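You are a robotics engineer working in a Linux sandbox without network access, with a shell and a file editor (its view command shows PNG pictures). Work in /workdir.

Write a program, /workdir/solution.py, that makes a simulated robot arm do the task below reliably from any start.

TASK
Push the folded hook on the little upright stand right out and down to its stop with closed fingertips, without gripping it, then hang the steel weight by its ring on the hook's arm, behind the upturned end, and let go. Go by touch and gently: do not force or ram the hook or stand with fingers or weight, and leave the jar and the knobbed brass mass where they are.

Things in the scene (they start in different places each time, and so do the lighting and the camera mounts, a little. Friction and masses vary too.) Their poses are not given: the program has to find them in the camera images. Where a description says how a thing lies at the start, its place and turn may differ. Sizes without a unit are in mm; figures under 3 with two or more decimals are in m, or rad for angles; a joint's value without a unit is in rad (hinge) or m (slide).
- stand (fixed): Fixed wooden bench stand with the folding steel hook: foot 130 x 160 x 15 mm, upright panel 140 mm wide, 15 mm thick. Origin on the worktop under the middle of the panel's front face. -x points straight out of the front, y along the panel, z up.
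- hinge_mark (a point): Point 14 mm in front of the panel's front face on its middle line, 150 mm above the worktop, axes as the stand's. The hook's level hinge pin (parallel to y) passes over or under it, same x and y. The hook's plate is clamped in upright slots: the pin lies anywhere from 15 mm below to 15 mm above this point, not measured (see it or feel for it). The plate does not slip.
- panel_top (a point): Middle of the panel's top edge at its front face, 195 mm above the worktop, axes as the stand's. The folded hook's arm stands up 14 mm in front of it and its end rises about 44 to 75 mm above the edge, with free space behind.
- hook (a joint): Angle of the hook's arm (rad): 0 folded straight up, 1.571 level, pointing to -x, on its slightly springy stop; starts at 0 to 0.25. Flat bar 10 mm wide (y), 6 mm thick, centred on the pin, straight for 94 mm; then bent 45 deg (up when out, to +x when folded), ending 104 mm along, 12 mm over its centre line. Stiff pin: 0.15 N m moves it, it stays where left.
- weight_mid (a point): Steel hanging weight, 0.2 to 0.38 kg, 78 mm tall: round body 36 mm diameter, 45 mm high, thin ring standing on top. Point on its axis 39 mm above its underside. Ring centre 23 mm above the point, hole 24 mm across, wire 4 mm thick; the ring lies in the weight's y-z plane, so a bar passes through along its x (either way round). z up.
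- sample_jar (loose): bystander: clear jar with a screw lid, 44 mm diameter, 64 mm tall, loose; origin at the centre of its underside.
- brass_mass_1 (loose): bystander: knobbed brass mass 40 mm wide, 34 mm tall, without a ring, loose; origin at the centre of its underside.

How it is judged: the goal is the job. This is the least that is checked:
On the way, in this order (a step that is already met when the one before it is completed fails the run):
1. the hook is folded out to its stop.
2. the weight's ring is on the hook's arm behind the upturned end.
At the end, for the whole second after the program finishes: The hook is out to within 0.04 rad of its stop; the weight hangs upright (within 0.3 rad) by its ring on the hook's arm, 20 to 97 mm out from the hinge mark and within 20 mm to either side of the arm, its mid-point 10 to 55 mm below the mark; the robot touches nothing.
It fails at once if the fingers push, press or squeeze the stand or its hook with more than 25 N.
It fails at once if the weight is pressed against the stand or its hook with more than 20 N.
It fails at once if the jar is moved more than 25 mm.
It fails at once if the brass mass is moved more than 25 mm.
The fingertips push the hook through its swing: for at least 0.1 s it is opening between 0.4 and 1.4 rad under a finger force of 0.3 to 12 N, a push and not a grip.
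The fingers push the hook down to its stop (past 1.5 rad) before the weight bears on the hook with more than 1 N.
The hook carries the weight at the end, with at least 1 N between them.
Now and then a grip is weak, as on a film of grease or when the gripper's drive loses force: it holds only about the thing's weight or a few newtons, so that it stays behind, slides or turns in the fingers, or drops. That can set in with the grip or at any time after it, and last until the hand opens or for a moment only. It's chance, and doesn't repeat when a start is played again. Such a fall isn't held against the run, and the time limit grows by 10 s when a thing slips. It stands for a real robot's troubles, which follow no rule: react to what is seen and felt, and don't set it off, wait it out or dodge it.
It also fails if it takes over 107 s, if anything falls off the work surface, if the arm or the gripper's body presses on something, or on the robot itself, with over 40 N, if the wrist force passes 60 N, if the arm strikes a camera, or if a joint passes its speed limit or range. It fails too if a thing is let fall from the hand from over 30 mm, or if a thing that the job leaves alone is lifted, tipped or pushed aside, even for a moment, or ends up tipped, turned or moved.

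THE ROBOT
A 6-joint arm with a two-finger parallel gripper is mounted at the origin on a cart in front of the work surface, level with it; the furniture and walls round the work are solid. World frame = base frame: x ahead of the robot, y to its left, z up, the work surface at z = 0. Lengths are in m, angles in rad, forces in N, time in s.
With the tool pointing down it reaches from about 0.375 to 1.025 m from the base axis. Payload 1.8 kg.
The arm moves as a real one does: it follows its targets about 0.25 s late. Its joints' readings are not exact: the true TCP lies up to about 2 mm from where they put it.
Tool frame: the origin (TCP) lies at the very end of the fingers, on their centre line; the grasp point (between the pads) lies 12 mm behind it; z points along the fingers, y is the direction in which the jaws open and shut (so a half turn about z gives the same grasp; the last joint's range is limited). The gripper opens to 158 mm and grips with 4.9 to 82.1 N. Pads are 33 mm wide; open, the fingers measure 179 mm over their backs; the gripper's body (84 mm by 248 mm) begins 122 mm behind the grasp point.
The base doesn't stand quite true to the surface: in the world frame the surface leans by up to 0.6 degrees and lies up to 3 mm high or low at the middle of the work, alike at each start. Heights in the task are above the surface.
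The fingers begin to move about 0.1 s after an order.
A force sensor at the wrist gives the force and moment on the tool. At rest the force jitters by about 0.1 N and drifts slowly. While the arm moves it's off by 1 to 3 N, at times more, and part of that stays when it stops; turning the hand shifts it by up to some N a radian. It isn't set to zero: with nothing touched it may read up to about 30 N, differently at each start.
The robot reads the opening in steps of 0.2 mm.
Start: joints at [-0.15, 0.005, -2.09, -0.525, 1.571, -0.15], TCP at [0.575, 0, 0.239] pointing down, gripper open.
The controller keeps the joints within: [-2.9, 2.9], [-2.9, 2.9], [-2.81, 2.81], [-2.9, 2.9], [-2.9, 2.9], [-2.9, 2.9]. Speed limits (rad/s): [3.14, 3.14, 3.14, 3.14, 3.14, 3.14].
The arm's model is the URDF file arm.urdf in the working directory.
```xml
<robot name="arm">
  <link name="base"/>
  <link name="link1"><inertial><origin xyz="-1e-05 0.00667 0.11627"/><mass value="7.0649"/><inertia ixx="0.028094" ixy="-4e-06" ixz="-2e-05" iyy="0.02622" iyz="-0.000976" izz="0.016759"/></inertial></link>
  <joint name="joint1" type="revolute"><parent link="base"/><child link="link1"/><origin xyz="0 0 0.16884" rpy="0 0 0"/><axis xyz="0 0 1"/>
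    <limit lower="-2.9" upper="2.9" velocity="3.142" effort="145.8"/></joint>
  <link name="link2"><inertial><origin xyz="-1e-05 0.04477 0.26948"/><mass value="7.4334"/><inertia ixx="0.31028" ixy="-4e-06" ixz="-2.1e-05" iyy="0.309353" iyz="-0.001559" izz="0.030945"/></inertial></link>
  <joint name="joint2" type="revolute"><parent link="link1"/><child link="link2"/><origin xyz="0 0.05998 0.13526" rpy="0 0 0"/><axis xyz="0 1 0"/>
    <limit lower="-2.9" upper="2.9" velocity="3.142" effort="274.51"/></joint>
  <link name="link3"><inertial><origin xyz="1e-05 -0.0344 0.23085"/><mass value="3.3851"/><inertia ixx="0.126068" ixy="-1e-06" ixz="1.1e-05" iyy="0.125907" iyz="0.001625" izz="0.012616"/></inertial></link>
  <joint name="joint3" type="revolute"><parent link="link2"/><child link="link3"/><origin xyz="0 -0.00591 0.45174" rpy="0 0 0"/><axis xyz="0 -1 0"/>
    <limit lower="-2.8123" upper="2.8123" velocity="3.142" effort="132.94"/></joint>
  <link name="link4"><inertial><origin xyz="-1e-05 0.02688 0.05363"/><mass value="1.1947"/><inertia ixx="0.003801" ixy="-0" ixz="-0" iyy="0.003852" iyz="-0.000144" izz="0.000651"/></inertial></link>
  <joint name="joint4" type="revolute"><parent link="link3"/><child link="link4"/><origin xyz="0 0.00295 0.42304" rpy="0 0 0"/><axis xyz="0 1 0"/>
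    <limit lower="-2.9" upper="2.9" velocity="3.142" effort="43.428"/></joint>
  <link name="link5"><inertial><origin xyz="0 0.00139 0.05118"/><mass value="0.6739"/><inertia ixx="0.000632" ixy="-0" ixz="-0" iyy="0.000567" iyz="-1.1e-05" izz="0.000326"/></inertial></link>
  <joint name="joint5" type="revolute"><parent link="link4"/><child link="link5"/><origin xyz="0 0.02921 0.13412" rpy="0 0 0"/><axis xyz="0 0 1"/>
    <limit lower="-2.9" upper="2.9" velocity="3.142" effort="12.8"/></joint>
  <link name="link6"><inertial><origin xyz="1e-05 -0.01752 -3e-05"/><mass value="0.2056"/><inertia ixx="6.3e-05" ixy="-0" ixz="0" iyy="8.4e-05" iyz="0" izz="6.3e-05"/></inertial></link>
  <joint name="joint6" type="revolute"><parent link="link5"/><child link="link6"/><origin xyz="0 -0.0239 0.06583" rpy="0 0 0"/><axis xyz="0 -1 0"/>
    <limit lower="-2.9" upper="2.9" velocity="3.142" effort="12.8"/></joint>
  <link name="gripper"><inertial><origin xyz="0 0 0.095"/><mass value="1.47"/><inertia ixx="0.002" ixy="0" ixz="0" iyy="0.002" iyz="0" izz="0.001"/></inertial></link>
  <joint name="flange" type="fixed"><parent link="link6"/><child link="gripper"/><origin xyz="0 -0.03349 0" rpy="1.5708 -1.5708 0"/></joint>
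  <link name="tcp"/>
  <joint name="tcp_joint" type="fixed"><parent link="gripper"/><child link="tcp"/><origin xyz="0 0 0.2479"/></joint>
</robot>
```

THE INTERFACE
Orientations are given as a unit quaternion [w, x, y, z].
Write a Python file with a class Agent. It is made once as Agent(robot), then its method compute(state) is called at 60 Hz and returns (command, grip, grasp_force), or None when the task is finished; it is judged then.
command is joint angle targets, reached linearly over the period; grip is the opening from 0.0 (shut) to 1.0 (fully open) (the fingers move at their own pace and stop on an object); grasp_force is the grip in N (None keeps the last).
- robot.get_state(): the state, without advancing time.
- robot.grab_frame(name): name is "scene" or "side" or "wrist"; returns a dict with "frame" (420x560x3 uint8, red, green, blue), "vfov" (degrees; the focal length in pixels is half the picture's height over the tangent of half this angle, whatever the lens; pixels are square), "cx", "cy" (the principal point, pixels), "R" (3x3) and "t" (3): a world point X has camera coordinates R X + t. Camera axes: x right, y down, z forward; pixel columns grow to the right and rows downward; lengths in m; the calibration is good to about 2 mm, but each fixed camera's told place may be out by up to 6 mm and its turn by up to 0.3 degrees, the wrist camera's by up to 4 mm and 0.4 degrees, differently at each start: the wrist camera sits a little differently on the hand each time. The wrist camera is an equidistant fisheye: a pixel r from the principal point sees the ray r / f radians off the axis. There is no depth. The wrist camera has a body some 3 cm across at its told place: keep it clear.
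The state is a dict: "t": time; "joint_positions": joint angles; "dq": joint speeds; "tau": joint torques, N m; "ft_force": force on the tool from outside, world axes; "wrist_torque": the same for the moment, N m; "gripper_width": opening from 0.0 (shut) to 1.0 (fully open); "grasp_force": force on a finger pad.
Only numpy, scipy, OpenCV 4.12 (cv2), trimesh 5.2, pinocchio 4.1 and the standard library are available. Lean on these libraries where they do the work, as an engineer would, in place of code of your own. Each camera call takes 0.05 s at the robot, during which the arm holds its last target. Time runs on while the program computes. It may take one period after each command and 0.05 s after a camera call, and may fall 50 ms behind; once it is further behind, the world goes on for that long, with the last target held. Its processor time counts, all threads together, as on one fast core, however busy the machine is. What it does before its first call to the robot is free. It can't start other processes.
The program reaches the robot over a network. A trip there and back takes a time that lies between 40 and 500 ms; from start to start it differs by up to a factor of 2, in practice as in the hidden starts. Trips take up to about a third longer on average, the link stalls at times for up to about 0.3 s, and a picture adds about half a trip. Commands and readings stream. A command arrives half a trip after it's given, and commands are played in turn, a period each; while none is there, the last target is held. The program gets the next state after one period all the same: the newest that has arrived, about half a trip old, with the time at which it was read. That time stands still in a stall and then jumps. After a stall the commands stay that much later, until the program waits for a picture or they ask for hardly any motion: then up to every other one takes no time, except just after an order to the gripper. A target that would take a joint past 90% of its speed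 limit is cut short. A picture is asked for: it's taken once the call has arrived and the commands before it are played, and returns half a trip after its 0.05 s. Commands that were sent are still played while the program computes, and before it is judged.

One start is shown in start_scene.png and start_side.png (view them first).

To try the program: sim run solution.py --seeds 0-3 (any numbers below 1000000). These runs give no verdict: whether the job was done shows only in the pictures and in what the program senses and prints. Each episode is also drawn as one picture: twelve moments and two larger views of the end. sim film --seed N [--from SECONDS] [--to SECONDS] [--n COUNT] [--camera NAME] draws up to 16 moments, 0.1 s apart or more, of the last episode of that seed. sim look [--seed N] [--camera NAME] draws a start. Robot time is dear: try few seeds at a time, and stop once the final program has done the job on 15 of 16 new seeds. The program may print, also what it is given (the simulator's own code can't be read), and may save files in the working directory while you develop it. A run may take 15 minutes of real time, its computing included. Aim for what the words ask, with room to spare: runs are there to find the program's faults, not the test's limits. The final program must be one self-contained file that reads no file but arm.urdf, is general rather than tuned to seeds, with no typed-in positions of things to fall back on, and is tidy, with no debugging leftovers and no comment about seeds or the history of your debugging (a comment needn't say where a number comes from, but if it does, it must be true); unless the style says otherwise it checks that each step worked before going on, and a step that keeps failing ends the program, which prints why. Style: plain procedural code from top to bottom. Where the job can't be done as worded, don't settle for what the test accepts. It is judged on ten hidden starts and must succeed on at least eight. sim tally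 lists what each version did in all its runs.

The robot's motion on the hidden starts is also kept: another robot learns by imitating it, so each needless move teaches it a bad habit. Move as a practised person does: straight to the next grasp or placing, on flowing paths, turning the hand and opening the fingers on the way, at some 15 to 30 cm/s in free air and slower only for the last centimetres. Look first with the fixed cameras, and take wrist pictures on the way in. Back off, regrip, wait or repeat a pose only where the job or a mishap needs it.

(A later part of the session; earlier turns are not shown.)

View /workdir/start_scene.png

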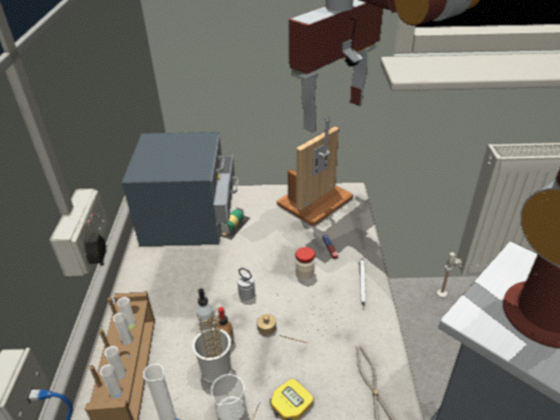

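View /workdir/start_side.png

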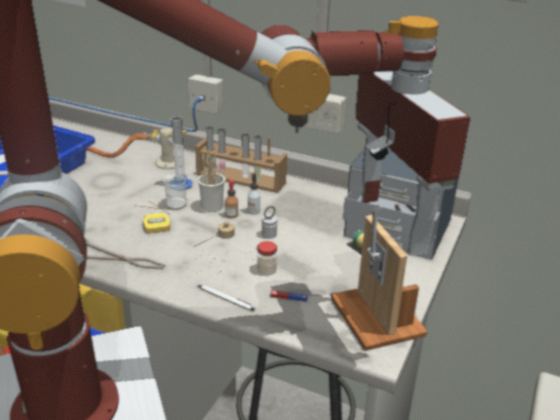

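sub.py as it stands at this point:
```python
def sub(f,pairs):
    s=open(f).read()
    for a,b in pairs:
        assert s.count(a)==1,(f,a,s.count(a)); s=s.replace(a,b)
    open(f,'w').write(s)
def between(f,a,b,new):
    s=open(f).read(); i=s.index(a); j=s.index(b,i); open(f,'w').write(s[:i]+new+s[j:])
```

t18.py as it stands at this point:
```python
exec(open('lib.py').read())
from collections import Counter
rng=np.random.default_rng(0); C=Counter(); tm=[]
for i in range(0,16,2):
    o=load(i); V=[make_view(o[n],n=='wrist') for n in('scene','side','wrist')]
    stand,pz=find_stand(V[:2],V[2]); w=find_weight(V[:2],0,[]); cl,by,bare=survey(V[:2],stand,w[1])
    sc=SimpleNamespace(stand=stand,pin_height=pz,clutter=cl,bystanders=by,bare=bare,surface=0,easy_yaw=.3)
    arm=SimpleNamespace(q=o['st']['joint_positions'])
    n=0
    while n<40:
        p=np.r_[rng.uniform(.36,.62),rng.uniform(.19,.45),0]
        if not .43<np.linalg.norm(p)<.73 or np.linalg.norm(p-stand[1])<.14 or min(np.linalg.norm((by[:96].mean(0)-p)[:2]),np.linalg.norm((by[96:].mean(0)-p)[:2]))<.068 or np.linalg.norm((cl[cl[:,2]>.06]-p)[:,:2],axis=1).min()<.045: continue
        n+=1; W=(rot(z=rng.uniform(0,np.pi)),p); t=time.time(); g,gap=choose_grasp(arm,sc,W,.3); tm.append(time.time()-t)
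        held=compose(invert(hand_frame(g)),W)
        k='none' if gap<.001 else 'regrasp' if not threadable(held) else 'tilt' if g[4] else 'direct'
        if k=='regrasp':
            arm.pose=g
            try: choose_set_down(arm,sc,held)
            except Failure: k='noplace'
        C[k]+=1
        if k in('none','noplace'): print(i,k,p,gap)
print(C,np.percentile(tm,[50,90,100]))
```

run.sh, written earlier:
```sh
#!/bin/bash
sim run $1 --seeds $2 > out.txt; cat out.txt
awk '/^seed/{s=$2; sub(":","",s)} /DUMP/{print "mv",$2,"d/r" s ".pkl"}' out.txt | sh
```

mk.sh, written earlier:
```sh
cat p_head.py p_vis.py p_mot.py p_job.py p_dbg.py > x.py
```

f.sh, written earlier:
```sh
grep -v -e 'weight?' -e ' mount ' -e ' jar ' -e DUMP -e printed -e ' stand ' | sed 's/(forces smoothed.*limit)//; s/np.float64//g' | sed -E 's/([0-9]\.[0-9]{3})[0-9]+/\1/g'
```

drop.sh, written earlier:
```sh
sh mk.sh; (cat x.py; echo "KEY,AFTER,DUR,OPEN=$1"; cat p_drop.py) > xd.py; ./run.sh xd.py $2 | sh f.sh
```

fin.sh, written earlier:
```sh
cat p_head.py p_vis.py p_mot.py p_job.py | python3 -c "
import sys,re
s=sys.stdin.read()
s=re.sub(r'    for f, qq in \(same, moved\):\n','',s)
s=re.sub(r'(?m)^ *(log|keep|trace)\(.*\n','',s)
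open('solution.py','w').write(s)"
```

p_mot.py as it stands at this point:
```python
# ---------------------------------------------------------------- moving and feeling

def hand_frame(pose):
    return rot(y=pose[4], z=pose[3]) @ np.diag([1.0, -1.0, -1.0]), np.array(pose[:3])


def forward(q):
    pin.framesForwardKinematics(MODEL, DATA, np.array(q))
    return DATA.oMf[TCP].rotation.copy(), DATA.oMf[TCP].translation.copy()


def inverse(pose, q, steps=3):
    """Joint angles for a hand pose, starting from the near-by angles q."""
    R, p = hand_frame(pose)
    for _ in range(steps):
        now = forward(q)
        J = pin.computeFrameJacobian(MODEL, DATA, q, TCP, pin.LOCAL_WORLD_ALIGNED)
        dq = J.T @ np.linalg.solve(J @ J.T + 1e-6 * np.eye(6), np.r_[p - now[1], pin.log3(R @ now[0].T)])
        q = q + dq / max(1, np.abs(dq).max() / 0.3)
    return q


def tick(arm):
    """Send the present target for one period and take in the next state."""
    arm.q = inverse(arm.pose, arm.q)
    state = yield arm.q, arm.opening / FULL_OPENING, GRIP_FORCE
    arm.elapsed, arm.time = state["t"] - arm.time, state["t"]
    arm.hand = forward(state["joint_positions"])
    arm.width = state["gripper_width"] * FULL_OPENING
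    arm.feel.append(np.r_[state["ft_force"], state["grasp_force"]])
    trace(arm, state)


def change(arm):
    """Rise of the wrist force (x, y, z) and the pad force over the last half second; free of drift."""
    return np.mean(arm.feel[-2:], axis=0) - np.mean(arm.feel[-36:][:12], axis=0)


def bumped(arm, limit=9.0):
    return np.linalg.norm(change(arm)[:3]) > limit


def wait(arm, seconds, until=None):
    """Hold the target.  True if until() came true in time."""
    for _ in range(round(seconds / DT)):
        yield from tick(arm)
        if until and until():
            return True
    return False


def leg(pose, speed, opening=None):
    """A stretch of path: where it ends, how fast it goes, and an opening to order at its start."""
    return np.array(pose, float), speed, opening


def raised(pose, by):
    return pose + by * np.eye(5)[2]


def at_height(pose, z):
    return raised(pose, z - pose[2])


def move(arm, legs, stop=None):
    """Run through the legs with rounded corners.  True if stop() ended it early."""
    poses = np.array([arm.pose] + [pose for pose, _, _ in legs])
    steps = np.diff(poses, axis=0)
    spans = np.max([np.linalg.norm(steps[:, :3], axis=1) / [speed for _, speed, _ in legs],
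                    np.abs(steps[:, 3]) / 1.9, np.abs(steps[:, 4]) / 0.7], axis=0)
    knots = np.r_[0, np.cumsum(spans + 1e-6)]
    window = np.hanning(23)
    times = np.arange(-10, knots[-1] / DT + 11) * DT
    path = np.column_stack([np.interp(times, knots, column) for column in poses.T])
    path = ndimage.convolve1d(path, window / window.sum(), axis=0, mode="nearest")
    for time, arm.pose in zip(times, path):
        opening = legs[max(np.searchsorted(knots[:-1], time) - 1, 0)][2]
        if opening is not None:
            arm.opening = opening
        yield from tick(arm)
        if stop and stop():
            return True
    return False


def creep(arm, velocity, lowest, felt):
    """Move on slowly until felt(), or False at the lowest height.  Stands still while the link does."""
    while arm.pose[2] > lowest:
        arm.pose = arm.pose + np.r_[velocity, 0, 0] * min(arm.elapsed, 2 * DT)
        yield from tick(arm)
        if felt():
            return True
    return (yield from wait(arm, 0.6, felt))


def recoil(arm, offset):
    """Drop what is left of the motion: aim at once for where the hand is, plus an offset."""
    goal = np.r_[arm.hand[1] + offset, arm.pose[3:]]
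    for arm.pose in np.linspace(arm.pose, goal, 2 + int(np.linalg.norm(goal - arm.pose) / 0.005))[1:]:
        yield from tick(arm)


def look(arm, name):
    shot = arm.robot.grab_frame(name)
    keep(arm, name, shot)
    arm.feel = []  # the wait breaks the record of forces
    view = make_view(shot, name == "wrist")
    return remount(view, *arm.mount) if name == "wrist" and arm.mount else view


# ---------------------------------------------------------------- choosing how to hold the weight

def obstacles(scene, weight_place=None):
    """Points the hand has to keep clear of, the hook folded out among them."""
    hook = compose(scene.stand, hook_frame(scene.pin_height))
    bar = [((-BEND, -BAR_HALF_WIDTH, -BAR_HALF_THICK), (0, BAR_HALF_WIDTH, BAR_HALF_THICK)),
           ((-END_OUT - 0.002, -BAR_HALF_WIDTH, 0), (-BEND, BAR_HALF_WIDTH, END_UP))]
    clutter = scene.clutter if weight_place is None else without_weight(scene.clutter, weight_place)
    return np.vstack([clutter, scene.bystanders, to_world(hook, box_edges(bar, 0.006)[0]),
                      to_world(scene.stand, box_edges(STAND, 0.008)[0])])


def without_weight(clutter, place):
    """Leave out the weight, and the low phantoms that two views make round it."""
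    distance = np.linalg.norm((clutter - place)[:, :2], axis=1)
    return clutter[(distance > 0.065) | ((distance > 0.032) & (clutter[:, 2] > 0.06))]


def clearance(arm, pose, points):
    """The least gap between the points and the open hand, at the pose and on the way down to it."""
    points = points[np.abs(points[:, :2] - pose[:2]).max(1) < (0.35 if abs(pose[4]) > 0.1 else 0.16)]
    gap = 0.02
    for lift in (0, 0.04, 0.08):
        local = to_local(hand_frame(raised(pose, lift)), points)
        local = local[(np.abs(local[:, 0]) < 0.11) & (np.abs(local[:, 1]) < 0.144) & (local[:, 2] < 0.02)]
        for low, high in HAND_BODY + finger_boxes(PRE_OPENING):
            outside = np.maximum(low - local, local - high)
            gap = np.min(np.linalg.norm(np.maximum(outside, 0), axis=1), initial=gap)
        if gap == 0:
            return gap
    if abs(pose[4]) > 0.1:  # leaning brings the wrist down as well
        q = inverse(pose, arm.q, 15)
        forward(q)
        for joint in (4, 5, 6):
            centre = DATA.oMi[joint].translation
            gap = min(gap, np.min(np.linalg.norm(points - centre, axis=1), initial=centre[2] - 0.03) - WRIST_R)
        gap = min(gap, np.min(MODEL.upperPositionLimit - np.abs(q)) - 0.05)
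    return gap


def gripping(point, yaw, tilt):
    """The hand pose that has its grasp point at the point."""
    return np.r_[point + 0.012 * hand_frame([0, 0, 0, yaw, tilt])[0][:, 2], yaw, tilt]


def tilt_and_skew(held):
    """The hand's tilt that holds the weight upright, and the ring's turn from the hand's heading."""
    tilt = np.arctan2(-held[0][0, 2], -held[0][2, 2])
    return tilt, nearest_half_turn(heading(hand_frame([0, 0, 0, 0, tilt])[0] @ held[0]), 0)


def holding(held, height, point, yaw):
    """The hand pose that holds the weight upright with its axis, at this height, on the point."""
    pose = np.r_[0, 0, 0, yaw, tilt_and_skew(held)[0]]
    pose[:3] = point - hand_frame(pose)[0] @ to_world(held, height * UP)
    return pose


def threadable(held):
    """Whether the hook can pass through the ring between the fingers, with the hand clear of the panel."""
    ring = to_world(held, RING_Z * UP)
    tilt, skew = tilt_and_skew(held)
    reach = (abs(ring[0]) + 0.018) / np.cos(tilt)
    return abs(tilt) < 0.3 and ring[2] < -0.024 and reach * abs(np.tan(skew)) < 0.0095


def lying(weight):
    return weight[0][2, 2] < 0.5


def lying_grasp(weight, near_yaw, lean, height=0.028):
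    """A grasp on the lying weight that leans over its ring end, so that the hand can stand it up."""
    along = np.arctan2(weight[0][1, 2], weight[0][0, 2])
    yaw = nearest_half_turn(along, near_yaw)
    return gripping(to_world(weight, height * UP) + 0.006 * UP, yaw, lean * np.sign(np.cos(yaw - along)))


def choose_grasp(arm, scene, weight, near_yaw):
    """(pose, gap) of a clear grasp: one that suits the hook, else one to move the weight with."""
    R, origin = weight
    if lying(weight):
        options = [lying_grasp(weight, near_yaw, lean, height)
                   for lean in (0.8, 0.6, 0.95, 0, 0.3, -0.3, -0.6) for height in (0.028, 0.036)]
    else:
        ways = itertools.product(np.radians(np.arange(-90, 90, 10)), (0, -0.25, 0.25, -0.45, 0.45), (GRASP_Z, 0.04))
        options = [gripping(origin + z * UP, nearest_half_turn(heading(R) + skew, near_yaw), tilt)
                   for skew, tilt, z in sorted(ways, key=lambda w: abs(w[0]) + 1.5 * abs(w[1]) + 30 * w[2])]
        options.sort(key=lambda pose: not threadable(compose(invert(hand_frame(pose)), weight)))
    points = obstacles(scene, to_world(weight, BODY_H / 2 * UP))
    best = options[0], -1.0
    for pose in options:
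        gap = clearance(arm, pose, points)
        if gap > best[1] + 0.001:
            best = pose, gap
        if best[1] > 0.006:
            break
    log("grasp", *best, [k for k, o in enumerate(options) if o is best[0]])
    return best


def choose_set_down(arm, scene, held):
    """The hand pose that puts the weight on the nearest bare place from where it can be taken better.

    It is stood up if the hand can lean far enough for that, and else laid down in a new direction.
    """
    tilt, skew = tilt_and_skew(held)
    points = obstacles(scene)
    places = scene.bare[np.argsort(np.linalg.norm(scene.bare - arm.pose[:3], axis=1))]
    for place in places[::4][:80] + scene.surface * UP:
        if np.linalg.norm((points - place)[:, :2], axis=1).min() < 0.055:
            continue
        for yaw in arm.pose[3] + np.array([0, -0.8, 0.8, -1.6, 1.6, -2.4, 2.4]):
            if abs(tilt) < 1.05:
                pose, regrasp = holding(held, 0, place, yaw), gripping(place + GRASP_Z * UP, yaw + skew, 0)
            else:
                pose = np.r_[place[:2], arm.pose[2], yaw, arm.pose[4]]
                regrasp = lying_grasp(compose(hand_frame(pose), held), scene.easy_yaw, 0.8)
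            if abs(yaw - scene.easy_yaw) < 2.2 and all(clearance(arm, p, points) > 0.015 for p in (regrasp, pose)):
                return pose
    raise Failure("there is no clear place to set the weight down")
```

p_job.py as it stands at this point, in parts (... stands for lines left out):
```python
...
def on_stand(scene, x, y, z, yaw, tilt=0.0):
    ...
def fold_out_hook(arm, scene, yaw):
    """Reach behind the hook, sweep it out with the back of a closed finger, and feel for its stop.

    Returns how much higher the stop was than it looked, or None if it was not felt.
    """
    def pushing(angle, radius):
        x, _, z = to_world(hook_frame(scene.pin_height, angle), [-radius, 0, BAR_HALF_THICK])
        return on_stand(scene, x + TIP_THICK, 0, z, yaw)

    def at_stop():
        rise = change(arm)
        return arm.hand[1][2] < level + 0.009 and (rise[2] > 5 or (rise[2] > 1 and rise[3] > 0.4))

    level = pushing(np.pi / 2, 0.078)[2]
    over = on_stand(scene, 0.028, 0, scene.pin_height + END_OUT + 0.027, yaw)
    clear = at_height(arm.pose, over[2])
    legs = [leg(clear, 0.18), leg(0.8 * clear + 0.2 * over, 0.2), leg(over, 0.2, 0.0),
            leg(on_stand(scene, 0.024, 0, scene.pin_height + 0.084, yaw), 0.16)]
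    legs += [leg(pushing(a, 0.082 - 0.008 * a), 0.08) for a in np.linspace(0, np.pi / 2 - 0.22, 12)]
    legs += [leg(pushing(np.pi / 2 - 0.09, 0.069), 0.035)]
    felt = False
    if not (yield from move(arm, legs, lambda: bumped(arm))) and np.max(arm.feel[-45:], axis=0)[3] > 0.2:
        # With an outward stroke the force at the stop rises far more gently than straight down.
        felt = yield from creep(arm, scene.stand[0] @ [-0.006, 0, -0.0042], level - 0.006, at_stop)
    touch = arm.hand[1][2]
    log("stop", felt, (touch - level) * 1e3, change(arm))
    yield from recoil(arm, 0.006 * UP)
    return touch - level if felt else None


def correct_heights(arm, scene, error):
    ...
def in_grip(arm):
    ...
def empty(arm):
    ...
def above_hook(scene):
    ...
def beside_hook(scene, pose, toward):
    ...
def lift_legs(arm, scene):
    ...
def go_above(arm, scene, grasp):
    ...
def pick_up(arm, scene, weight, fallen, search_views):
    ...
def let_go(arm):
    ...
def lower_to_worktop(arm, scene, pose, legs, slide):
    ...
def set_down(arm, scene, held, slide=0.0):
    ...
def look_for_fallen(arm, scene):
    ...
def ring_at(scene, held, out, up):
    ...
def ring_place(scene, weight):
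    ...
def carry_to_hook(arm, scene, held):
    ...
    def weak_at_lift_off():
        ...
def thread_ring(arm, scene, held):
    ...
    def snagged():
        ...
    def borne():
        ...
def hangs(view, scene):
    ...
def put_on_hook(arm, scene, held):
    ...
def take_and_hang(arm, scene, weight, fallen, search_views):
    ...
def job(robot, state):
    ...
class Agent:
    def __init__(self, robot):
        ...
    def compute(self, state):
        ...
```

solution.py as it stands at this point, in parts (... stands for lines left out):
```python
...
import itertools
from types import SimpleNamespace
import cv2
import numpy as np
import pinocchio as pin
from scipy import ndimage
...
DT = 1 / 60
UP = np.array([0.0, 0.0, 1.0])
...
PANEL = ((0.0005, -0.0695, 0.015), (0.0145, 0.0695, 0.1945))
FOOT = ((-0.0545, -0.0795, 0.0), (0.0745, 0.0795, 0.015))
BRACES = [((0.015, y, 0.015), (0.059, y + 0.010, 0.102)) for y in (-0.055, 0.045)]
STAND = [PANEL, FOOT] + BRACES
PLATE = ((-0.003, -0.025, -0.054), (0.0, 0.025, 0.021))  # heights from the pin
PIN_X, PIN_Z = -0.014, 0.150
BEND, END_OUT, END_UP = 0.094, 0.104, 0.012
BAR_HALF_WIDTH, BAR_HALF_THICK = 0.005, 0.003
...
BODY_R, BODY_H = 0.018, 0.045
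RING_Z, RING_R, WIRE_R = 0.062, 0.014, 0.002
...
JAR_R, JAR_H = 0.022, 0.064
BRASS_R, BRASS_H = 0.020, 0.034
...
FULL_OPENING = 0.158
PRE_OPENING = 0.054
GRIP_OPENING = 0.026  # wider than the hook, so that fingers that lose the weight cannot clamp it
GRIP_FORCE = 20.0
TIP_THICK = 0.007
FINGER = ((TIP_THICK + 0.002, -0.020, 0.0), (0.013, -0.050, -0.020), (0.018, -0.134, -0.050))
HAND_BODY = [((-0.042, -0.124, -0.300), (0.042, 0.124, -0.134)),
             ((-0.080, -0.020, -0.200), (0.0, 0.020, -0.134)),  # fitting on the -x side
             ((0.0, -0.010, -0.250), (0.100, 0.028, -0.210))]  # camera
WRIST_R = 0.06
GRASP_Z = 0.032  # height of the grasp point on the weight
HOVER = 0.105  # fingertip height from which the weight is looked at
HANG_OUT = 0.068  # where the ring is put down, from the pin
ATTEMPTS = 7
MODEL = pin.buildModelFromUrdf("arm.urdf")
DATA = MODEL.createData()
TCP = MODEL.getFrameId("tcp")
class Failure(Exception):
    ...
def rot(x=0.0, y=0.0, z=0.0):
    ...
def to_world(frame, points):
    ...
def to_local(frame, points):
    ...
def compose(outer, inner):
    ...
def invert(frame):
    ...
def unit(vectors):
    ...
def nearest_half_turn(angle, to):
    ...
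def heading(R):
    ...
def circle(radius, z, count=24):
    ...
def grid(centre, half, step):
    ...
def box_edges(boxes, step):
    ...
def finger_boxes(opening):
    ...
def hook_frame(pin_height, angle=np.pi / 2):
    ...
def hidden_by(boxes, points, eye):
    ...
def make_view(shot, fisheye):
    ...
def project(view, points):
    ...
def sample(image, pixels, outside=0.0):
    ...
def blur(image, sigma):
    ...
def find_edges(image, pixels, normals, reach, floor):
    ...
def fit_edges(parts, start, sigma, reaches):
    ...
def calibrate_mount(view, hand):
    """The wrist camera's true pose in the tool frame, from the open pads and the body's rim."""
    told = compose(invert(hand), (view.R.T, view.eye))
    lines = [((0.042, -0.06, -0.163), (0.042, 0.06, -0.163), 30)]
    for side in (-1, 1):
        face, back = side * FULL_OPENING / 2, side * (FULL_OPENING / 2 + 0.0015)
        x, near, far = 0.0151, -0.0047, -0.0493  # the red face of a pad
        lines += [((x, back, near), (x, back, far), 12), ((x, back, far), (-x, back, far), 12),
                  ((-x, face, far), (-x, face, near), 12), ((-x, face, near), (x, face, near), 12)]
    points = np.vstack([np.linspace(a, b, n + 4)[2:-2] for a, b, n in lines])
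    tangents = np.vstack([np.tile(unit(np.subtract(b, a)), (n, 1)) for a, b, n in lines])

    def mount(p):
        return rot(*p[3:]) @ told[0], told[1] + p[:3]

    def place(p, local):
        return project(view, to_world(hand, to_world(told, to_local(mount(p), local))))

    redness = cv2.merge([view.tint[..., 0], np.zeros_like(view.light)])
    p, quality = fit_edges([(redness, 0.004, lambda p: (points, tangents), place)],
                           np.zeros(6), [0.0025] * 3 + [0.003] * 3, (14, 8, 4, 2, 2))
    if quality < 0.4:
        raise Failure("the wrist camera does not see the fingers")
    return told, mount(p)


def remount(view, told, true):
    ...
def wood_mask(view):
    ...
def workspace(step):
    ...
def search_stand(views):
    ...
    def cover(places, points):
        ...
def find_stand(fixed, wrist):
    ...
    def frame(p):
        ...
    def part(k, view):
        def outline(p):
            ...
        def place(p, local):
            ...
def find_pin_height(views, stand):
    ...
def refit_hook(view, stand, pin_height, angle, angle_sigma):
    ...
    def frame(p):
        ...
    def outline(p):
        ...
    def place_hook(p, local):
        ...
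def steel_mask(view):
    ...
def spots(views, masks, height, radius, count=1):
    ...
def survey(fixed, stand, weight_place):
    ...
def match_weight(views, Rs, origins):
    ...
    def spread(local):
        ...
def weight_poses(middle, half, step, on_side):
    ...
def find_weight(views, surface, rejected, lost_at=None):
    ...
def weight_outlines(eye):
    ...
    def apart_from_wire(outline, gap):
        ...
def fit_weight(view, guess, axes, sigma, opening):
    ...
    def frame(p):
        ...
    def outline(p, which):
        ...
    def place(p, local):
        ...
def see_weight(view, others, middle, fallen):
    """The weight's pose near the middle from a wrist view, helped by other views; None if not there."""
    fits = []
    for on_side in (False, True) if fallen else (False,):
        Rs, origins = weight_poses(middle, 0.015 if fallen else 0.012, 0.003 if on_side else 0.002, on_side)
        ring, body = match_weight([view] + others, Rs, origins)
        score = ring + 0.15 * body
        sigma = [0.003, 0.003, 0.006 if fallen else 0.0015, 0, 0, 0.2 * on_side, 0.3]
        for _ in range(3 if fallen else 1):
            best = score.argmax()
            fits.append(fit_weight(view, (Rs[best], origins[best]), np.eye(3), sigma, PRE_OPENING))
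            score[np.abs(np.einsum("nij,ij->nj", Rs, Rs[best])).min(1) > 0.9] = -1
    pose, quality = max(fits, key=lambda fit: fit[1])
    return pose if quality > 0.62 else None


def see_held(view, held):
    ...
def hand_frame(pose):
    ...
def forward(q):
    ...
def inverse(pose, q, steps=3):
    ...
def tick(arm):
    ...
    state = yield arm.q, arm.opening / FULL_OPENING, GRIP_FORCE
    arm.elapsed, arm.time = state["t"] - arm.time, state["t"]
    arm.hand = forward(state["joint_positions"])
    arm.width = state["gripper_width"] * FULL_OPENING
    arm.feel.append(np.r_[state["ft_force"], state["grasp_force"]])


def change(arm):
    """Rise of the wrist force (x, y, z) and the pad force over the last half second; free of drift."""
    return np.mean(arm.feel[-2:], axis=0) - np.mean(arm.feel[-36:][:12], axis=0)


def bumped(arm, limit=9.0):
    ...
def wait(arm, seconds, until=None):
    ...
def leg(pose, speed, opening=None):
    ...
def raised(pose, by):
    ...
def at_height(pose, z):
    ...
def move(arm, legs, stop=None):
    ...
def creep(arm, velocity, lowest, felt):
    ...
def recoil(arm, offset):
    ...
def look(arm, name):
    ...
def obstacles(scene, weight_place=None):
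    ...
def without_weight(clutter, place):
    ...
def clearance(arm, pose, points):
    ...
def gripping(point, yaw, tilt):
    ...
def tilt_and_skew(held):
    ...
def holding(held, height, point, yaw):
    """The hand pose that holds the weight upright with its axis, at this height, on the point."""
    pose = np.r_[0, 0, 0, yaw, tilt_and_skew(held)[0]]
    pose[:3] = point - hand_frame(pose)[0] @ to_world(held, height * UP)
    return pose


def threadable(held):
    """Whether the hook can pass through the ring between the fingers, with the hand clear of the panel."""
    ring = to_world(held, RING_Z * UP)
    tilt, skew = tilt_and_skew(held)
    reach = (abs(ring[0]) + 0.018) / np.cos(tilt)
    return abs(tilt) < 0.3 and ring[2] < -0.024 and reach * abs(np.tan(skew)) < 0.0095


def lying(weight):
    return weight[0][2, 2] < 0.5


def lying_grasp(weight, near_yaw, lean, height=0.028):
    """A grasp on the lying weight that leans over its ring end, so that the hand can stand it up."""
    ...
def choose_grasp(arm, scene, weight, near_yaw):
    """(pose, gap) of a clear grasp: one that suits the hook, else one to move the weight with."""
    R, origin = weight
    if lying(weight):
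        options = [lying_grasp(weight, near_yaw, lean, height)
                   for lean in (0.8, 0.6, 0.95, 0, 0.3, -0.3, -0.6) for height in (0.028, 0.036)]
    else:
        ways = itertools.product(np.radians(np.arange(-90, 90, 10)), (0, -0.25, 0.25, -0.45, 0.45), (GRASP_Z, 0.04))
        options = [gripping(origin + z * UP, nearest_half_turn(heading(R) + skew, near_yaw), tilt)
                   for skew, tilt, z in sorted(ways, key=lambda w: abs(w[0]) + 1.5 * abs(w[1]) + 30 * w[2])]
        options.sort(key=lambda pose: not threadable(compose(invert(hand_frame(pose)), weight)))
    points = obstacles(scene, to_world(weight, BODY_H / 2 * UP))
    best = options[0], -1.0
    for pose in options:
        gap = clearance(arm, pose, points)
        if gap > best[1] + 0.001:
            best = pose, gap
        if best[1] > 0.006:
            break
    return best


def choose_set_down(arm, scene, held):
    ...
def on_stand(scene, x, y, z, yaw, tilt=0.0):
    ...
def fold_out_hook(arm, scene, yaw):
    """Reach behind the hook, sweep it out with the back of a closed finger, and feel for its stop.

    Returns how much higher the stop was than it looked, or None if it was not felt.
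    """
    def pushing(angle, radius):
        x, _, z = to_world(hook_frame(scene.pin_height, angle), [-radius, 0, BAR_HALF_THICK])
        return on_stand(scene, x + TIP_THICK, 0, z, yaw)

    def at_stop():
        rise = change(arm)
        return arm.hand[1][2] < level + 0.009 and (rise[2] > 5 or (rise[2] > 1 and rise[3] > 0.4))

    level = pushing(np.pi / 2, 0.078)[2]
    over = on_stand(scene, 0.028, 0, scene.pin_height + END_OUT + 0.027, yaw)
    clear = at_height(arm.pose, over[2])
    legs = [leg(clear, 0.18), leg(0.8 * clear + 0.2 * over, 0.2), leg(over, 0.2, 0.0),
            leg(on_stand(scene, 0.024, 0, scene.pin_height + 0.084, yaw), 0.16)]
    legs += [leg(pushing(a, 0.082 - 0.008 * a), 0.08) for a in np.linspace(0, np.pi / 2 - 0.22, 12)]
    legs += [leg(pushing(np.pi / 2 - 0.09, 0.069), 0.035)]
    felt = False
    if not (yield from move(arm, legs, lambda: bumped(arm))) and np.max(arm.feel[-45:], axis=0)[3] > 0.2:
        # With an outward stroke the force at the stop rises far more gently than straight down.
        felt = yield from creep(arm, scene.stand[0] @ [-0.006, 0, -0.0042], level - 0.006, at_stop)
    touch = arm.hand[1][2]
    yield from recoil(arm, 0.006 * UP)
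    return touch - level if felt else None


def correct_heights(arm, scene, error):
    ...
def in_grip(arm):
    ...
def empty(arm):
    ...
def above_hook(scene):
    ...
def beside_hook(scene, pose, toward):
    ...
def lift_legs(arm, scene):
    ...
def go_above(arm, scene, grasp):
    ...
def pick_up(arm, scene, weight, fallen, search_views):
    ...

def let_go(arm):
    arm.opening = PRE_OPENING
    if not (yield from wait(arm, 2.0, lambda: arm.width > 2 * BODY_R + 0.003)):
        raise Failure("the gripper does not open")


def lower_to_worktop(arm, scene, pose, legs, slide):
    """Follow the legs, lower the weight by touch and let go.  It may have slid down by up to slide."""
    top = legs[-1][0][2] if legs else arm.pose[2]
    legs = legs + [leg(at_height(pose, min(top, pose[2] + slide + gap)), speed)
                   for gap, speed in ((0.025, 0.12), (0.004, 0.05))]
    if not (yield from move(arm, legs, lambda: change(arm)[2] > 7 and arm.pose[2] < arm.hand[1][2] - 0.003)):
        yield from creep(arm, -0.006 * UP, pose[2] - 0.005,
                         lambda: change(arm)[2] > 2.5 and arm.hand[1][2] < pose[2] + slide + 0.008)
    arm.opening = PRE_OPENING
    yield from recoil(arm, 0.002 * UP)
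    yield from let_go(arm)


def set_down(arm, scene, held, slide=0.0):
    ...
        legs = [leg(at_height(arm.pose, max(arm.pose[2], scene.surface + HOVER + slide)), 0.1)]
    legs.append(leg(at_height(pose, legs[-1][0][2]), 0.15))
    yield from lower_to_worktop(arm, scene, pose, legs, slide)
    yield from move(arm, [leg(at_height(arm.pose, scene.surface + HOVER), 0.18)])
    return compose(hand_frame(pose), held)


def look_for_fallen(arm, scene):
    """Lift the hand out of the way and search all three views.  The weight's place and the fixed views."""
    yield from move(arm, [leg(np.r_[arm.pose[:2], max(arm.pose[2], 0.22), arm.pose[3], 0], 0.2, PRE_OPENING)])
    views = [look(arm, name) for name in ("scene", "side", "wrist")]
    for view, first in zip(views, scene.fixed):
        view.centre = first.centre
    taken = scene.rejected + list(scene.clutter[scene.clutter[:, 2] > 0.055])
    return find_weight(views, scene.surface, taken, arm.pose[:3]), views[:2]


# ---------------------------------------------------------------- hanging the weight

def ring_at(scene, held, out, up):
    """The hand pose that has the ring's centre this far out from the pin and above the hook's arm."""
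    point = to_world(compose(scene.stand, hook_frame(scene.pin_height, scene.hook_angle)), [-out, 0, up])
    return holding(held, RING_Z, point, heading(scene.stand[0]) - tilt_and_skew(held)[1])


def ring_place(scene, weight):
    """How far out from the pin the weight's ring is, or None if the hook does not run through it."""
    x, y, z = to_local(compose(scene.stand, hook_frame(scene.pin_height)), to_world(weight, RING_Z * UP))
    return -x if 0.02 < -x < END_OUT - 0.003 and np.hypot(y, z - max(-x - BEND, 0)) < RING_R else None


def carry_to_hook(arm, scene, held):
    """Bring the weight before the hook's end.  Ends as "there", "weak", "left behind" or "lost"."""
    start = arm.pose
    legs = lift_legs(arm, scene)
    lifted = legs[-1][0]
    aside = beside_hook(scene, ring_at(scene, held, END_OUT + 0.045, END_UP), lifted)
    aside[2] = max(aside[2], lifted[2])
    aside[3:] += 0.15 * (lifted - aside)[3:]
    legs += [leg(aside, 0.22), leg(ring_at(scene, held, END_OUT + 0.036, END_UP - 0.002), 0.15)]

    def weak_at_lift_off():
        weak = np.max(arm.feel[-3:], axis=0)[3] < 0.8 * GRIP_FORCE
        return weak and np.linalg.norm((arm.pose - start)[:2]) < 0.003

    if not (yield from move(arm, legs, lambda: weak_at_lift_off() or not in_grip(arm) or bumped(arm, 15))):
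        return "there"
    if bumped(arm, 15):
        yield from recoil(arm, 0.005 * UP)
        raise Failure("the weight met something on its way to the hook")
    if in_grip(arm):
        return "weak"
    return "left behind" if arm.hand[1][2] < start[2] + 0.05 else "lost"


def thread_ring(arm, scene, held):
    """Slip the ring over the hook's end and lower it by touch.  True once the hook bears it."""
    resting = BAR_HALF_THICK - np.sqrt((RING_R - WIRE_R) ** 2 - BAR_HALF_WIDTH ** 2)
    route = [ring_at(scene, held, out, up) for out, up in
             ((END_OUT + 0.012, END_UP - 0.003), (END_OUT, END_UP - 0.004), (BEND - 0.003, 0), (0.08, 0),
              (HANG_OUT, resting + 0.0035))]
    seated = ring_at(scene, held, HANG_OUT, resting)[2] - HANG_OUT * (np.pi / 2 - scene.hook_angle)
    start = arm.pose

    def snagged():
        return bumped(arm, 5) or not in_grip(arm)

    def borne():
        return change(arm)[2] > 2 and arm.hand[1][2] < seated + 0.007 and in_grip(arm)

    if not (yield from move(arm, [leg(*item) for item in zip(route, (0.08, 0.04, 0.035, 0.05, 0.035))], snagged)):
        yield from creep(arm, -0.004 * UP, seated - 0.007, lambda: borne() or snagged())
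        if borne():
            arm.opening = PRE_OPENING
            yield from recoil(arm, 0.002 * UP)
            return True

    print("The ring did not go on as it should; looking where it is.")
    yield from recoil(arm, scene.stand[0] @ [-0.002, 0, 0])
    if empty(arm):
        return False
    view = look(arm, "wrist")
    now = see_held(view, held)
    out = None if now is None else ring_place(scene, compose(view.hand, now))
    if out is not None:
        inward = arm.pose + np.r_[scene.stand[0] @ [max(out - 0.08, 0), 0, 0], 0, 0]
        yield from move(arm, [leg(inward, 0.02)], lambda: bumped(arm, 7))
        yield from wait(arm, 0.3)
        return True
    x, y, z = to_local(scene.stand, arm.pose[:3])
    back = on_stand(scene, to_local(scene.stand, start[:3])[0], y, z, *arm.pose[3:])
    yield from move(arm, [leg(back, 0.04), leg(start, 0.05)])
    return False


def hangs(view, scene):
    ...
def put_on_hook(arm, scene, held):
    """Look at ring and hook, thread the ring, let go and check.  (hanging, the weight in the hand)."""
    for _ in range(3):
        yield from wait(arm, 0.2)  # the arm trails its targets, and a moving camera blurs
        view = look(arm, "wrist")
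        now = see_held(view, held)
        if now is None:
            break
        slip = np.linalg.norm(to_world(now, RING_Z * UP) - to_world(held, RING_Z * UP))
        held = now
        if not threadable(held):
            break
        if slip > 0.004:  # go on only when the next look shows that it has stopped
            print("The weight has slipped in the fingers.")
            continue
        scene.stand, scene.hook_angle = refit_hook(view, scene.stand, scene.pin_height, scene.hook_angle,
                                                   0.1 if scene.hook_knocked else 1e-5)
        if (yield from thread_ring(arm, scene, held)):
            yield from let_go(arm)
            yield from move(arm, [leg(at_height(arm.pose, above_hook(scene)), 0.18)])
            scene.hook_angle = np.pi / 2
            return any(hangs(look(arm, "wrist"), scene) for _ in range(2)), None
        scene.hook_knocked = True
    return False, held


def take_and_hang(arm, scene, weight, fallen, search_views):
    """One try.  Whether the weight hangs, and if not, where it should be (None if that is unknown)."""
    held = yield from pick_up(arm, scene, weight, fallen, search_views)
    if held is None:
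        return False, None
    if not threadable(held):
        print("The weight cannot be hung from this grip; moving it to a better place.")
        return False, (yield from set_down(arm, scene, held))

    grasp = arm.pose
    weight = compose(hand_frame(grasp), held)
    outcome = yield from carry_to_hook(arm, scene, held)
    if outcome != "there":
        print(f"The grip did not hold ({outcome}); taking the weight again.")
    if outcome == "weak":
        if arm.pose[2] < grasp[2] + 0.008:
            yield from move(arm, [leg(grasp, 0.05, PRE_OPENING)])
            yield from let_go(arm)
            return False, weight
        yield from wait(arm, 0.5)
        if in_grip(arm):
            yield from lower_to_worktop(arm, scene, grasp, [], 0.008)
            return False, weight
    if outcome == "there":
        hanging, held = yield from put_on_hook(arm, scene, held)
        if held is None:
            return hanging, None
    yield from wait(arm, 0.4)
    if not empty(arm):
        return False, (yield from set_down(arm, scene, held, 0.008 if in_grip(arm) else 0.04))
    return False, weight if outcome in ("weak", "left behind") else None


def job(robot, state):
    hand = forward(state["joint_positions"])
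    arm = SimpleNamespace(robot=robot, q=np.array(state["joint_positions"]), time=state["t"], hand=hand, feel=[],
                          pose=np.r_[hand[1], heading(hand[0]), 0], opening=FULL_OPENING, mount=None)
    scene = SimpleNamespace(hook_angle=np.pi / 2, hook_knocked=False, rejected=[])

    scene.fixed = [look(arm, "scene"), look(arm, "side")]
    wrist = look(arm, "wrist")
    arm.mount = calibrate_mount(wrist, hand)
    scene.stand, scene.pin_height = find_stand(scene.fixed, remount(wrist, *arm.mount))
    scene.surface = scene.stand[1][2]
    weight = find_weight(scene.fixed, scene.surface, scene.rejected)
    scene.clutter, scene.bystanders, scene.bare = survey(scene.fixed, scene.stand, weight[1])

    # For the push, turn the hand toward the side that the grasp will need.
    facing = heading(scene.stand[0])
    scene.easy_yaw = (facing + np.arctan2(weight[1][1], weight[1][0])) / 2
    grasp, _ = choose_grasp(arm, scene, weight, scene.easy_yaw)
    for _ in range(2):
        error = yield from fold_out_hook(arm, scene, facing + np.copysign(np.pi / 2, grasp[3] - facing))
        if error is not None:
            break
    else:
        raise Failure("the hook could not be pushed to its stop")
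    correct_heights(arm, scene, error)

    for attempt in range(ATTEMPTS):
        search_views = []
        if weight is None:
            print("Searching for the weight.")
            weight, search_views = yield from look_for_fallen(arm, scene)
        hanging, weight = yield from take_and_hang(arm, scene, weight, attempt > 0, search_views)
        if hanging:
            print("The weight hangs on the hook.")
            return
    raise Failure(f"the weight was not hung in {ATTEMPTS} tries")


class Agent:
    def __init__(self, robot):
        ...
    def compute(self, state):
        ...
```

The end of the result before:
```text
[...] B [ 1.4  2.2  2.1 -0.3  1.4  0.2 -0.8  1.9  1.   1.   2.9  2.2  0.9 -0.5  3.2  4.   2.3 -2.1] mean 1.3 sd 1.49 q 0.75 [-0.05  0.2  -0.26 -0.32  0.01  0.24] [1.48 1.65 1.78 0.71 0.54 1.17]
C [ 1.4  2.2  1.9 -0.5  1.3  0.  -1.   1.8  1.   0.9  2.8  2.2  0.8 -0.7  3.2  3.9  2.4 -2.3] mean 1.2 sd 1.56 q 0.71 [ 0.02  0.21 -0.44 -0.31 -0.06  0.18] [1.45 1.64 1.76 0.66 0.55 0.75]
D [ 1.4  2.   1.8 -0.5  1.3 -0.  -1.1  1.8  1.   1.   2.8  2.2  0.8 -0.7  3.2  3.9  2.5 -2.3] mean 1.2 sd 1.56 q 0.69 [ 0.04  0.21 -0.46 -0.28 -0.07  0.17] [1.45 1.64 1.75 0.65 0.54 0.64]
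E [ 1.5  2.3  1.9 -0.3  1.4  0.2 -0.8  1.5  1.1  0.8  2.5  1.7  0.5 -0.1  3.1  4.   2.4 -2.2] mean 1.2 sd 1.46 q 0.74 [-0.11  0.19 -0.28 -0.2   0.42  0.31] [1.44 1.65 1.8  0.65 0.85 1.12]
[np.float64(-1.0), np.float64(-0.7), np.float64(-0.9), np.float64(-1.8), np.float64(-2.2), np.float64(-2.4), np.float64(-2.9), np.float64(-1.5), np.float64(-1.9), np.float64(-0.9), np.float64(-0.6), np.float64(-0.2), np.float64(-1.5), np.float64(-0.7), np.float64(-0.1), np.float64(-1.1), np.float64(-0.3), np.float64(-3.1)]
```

```bash
cd /workdir; python3 - <<'E'
from sub import *
sub('p_vis.py',[
("    redness = cv2.merge([view.tint[..., 0], np.zeros_like(view.light)])\n","    redness = np.clip(view.tint[..., 0] / view.light, 0, 0.35)  # alike on lit and shaded parts of a pad\n"),
("[(redness, 0.004,","[(cv2.merge([redness, 0 * redness]), 0.02,"),
("0.006 if fallen else 0.0015","0.006 if others else 0.0015"),
])
between('p_mot.py','def change(arm)','def wait(','''def force_then_and_now(arm):
    """Wrist force (x, y, z) and pad force half a second ago, and now."""
    return np.mean(arm.feel[-36:][:12], axis=0), np.mean(arm.feel[-2:], axis=0)


def change(arm):
    then, now = force_then_and_now(arm)
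    return now - then


def bumped(arm, limit=9.0):
    """Whether a force has come on quickly; one that is going away does not count."""
    then, now = (force[:3] - arm.free_force for force in force_then_and_now(arm))
    return np.linalg.norm(now - then) > limit and np.linalg.norm(now) > np.linalg.norm(then)


''')
between('p_mot.py','def threadable(','def lying(','''def ring_at(scene, held, out, up):
    """The hand pose that has the ring's centre this far out from the pin and above the hook's arm."""
    point = to_world(compose(scene.stand, hook_frame(scene.pin_height, scene.hook_angle)), [-out, 0, up])
    return holding(held, RING_Z, point, heading(scene.stand[0]) - tilt_and_skew(held)[1])


def hangable(arm, scene, held):
    """Whether the hook can pass through the ring between the fingers, with room for hand and arm."""
    ring = to_world(held, RING_Z * UP)
    tilt, skew = tilt_and_skew(held)
    reach = (abs(ring[0]) + 0.018) / np.cos(tilt)
    if abs(tilt) > 0.5 or ring[2] > -0.024 or reach * abs(np.tan(skew)) > 0.0095:
        return False
    if abs(tilt) < 0.1:
        return True
    panel = to_world(scene.stand, box_edges([PANEL], 0.006)[0])
    return all(clearance(arm, ring_at(scene, held, out, -0.01), panel) > 0.008 for out in (HANG_OUT, END_OUT + 0.045))


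''')
between('p_mot.py','        ways = itertools.product(','    points = obstacles(scene, to_world','''        skews = np.radians([0, -10, 10, -18, 18, -24, 24, -35, 35, -50, 50, -65, 65, -78, 78, 90])
        ways = itertools.product(skews, (0, -0.25, 0.25, -0.45, 0.45), (GRASP_Z, 0.04))
        poses = [gripping(origin + z * UP, nearest_half_turn(heading(R) + skew, near_yaw), tilt)
                 for skew, tilt, z in sorted(ways, key=lambda w: abs(w[0]) + 1.5 * abs(w[1]) + 30 * w[2])]
        suited = (pose for pose in poses if hangable(arm, scene, compose(invert(hand_frame(pose)), weight)))
        options = itertools.chain(suited, poses)
''')
sub('p_mot.py',[("    best = options[0], -1.0\n","    best = None, -np.inf\n"),(', *best, [k for k, o in enumerate(options) if o is best[0]])',', *best)')])

between('p_job.py','def ring_at(','def ring_place(','')
between('p_job.py','def lower_to_worktop(','def look_for_fallen','''def carry(arm, legs):
    """Take the gripped weight along the legs.  Ends as "there", "weak", "left behind" or "lost"."""
    start = arm.pose

    def weak_at_lift_off():
        weak = np.max(arm.feel[-3:], axis=0)[3] < 0.8 * GRIP_FORCE
        return weak and np.linalg.norm((arm.pose - start)[[0, 1, 3, 4]]) < 0.003

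    if not (yield from move(arm, legs, lambda: weak_at_lift_off() or not in_grip(arm) or bumped(arm, 15))):
        return "there"
    log("trouble", arm.width, arm.feel[-1][3], change(arm), arm.hand[1], arm.pose)
    if bumped(arm, 15):
        yield from recoil(arm, 0.005 * UP)
        raise Failure("the weight or the hand met something on the way")
    if in_grip(arm):
        return "weak"
    return "left behind" if arm.hand[1][2] < start[2] + 0.05 else "lost"


def legs_to_spot(arm, scene, spot, slide):
    """Legs to just above a set-down pose, for a weight that may have slid down by up to slide."""
    if arm.pose[2] < 0.06:
        legs = lift_legs(arm, scene)
    else:
        legs = [leg(at_height(arm.pose, max(arm.pose[2], scene.surface + HOVER + slide)), 0.1)]
    return legs + [leg(at_height(spot, legs[-1][0][2]), 0.15), leg(raised(spot, slide + 0.025), 0.12)]


def put_down(arm, spot, slide):
    """Lower the weight onto the worktop by touch and open the fingers."""
    near = at_height(spot, min(arm.pose[2], spot[2] + slide + 0.004))
    if not (yield from move(arm, [leg(near, 0.06)], lambda: change(arm)[2] > 7)):
        yield from creep(arm, -0.006 * UP, spot[2] - 0.005,
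                         lambda: change(arm)[2] > 2.5 and arm.hand[1][2] < spot[2] + slide + 0.008)
    log("landed", (arm.hand[1][2] - spot[2]) * 1e3)
    arm.opening = PRE_OPENING
    arm.pose = at_height(arm.pose, min(arm.hand[1][2], arm.pose[2] + 0.004) + 0.002)
    yield from let_go(arm)


''')
between('p_job.py','def carry_to_hook(','def thread_ring(','''def legs_to_hook(arm, scene, held):
    """Legs that bring the ring before the hook's end, from the side."""
    legs = lift_legs(arm, scene)
    lifted = legs[-1][0]
    aside = beside_hook(scene, ring_at(scene, held, END_OUT + 0.045, END_UP), lifted)
    aside[2] = max(aside[2], lifted[2])
    aside[3:] += 0.15 * (lifted - aside)[3:]
    return legs + [leg(aside, 0.22), leg(ring_at(scene, held, END_OUT + 0.036, END_UP - 0.002), 0.15)]


''')
between('p_job.py','def take_and_hang(','def job(','''# ---------------------------------------------------------------- the job

def take_and_hang(arm, scene, weight, fallen, search_views):
    """One try.  Whether the weight hangs, and if not, where it should be (None if that is unknown)."""
    held = yield from pick_up(arm, scene, weight, fallen, search_views)
    if held is None:
        return False, None
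    grasp, spot, slide = arm.pose, None, 0.0
    weight = compose(hand_frame(grasp), held)

    if hangable(arm, scene, held):
        outcome = yield from carry(arm, legs_to_hook(arm, scene, held))
        if outcome == "there":
            hanging, held = yield from put_on_hook(arm, scene, held)
            if held is None:
                return hanging, None
            outcome = "slipped"
    else:
        print("The weight cannot be hung from this grip; moving it to a better place.")
        spot = choose_set_down(arm, scene, held)
        outcome = yield from carry(arm, legs_to_spot(arm, scene, spot, slide))

    if outcome != "there":
        print(f"The grip did not hold ({outcome}); taking the weight again.")
        if outcome == "weak" and arm.pose[2] < grasp[2] + 0.008:
            yield from move(arm, [leg(grasp, 0.05, PRE_OPENING)])
            yield from let_go(arm)
            return False, weight
        yield from wait(arm, 0.5)
        if empty(arm):
            return False, weight if outcome in ("weak", "left behind") else None
        slide = 0.008 if in_grip(arm) else 0.04
        if outcome == "weak":
            yield from put_down(arm, grasp, slide)
            return False, weight
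        spot = choose_set_down(arm, scene, held)
        if (yield from move(arm, legs_to_spot(arm, scene, spot, slide), lambda: empty(arm))):
            return False, None

    yield from put_down(arm, spot, slide)
    yield from move(arm, [leg(at_height(arm.pose, scene.surface + HOVER), 0.18)])
    return False, compose(hand_frame(spot), held)


''')
sub('p_job.py',[
("        if not threadable(held):\n            break","        if not hangable(arm, scene, held):\n            break"),
("opening=FULL_OPENING, mount=None)","opening=FULL_OPENING, mount=None,\n                          free_force=np.array(state[\"ft_force\"]))"),
("hook_frame(scene.pin_height, angle), [-radius","hook_frame(scene.pin_height + spare, angle), [-radius"),
("    level = pushing(np.pi / 2, 0.078)[2]\n","    spare = max(-scene.surface, 0)  # aim at the higher of the seen and the nominal worktop\n    level = pushing(np.pi / 2, 0.078)[2]\n"),
("scene.pin_height + END_OUT + 0.027","scene.pin_height + spare + END_OUT + 0.025"),
("scene.pin_height + 0.084, yaw","scene.pin_height + spare + 0.084, yaw"),
("np.pi / 2 - 0.09, 0.069","np.pi / 2 - 0.07, 0.069"),("np.pi / 2 - 0.22, 12","np.pi / 2 - 0.2, 12"),
("level - 0.006, at_stop","level - 0.009, at_stop"),
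("(touch - level) * 1e3,","(touch - level) * 1e3, spare * 1e3,"),
("return touch - level if felt","return touch - level + spare if felt"),
])
E
sed -i 's/not threadable(held)/not hangable(arm,sc,held)/; s/surface=0,/surface=0,hook_angle=np.pi\/2,/' t18.py; python3 t18.py; sh fin.sh; sh mk.sh; grep -n threadable solution.py; ./run.sh x.py 102,105,100 | sh f.sh; sh drop.sh '"gripped",8,0,0.026' 4
```

```text
Counter({'direct': 268, 'regrasp': 37, 'tilt': 15}) [0.   0.15 0.39]
seed 102: ran (18.93 s, 0.32 s of it while the program computed)
  peaks : {'wrist_N': 6.62, 'joint_speed': 0.66}
    0.00 grasp [ 0.382  0.242  0.017 -0.873  0.   ] 0.02
    6.41 stop True -0.069 2.799 [0.376 0.026 1.173 0.76 ]
    6.43 grasp [ 0.382  0.242  0.017 -0.873  0.   ] 0.02
    7.92 see [381.561 244.685  -0.328] [-0.439  2.685 -0.259] 128.605 [0. 0. 1.] [(0.93)]
    7.92 grasp [ 0.382  0.245  0.02  -0.897  0.   ] 0.02
    10.07 gripped 0.035 20.003 [0.685 0.132 0.933]
    11.73 held [0.707 0.36  0.767] [-0.106  0.153  0.332] 0.947
    11.73 held [1.198 0.315 2.002] [-0.101  0.407  0.326] 0.937
    11.73 hook [ 1.543  0.861 -0.037 -0.826] 1.570 0.843
    15.98 thread True 0.806 [-0.072 -0.209  2.01  -0.   ] [-0.08  -0.     0.105]
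    17.17 hangs 0.834 [0.001 0.01  1.   ] 0.636
    17.17 ring at [-66.052  -0.063  -7.278]
    The weight hangs on the hook.
seed 105: ran (31.12 s, 1.18 s of it while the program computed)
  peaks : {'wrist_N': 12.01, 'joint_speed': 0.66}
    0.00 grasp [0.51  0.26  0.027 0.262 0.   ] 0.008
    8.12 stop True -3.078 1.201 [0.664 0.009 1.092 0.574]
    8.16 grasp [0.51  0.26  0.027 0.262 0.   ] 0.008
    9.71 see [509.715 260.127  -3.705] [-0.285  0.127 -0.626] 40.725 [ 0. -0.  1.] [(0.83)]
    9.71 grasp [ 0.51   0.26   0.024 -0.162  0.   ] 0.008
    12.43 gripped 0.035 20.000 [0.858 0.229 1.525]
    The weight cannot be hung from this grip; moving it to a better place.
    16.10 landed -0.293
    17.37 grasp [0.478 0.288 0.017 0.711 0.   ] 0.015
    18.27 see [481.727 288.009  -3.523] [ 3.725 -0.006 -0.444] 41.624 [ 0. -0.  1.] [(0.23), (0.88), (0.33), (0.26), (0.3), (0.26)]
    18.27 grasp [0.482 0.288 0.016 0.726 0.   ] 0.013
    20.82 gripped 0.035 19.976 [0.439 1.353 1.747]
    22.67 held [ 0.11  -0.033 -0.354] [ 0.173  0.052 -1.234] 0.907
    22.67 held [-0.776 -0.009 -2.488] [ 0.166 -0.461 -1.313] 0.897
    22.67 hook [ 0.33  -0.066 -0.033 -1.21 ] 1.570 0.729
    27.82 thread True -2.737 [-0.298 -0.043  2.176  0.003] [-0.08   0.     0.098]
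    29.17 hangs 0.819 [ 0.016 -0.014  1.   ] -0.050
    29.17 ring at [-66.482  -0.276  -8.183]
    The weight hangs on the hook.
seed 100: ran (31.8 s, 1.32 s of it while the program computed)
  peaks : {'wrist_N': 10.79, 'joint_speed': 0.65}
    0.00 grasp [ 0.511  0.187  0.019 -0.262 -0.45 ] 0.012
    8.24 stop True -2.751 1.866 [ 1.027 -0.358  1.114  0.481]
    8.26 grasp [ 0.511  0.187  0.019 -0.262 -0.45 ] 0.011
    9.92 see [503.285 189.504  -2.977] [-2.715  1.504 -0.226] 15.301 [ 0. -0.  1.] [(0.94)]
    9.92 grasp [ 0.508  0.189  0.018 -0.152 -0.45 ] 0.007
    13.04 gripped 0.035 20.000 [ 0.01  -0.451  0.708]
    The weight cannot be hung from this grip; moving it to a better place.
    16.93 landed -0.016
    18.18 grasp [ 0.47   0.216  0.017 -0.533  0.   ] 0.017
    19.31 see [472.46  216.171  -3.583] [ 2.476  0.182 -0.831] 152.176 [ 0. -0.  1.] [(0.8), (0.35), (0.24), (0.27), (0.22), (0.24)]
    19.31 grasp [ 0.472  0.216  0.016 -0.486  0.   ] 0.012
    21.83 gripped 0.035 20.004 [ 1.117 -0.255  1.621]
    23.53 held [-0.017  0.274 -0.274] [-0.116  0.259 -1.2  ] 0.905
    23.53 held [-0.117  0.283 -0.519] [-0.114  0.215 -1.217] 0.916
    23.53 hook [-0.134 -0.101 -0.127  0.041] 1.570 0.810
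    28.47 thread True -2.725 [-0.558 -0.019  2.544  0.   ] [-0.08  -0.     0.114]
    29.82 hangs 0.833 [ 0.012 -0.008  1.   ] 1.087
    29.82 ring at [-66.744   0.482  -8.23 ]
    The weight hangs on the hook.
seed 100 drawn, picture: /workdir/pics/film_60_100.png
seed 102 drawn, picture: /workdir/pics/film_60_102.png
seed 105 drawn, picture: /workdir/pics/film_60_105.png
3 run
seed 4: ran (27.97 s, 1.0 s of it while the program computed)
  peaks : {'wrist_N': 8.23, 'joint_speed': 0.67}
    0.00 grasp [ 0.534  0.346  0.016 -1.082  0.   ] 0.009
    7.16 stop True -2.178 3.599 [ 1.538 -0.375  1.051  0.6  ]
    7.20 grasp [ 0.534  0.346  0.016 -1.082  0.   ] 0.009
    8.82 see [535.011 347.656  -2.71 ] [ 1.011  1.656 -0.532] 97.282 [ 0. -0.  1.] [(0.99)]
    8.82 grasp [ 0.535  0.348  0.017 -1.025  0.   ] 0.015
    10.76 gripped 0.035 20.004 [0.533 0.239 1.237]
    11.13 trouble 0.035 5.007 [-1.001 -0.213  5.551  4.673] [0.536 0.348 0.018] [ 0.535  0.348  0.038 -1.025  0.   ]
    The grip did not hold (weak); taking the weight again.
    14.55 landed 1.150
    14.97 see [537.63  348.439  -2.5  ] [ 2.667  0.727 -0.322] 96.955 [ 0. -0.  1.] [(0.99), (0.17), (0.88), (0.31), (0.36), (0.19)]
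    14.97 grasp [ 0.538  0.348  0.018 -1.031  0.   ] 0.012
    16.56 gripped 0.035 5.001 [-1.026 -0.038  0.538]
    16.57 trouble 0.035 5.003 [-0.277 -0.179  1.299  5.002] [0.537 0.348 0.018] [ 0.538  0.348  0.018 -1.031  0.   ]
    The grip did not hold (weak); taking the weight again.
    17.06 see [538.085 348.551  -2.471] [ 0.187  0.53  -0.293] 96.806 [ 0. -0.  1.] [(0.99), (0.36), (0.27), (0.35), (0.2), (0.29)]
    17.06 grasp [ 0.538  0.349  0.018 -1.033  0.   ] 0.011
    18.58 gripped 0.035 19.995 [-0.058  0.631  0.116]
    21.00 held [0.216 0.368 0.31 ] [-0.137  0.277  0.096] 0.983
    21.00 held [0.147 0.371 0.137] [-0.136  0.238  0.108] 0.983
    21.00 hook [ 1.849 -0.121  0.024  3.732] 1.570 0.854
    25.06 thread True -0.496 [-0.048 -0.88   2.001  0.   ] [-0.081 -0.001  0.1  ]
    26.23 hangs 0.910 [0.012 0.021 1.   ] -0.280
    26.23 ring at [-66.619  -0.103  -7.816]
    The weight hangs on the hook.
seed 4 drawn, picture: /workdir/pics/film_61_4.png
1 run
```

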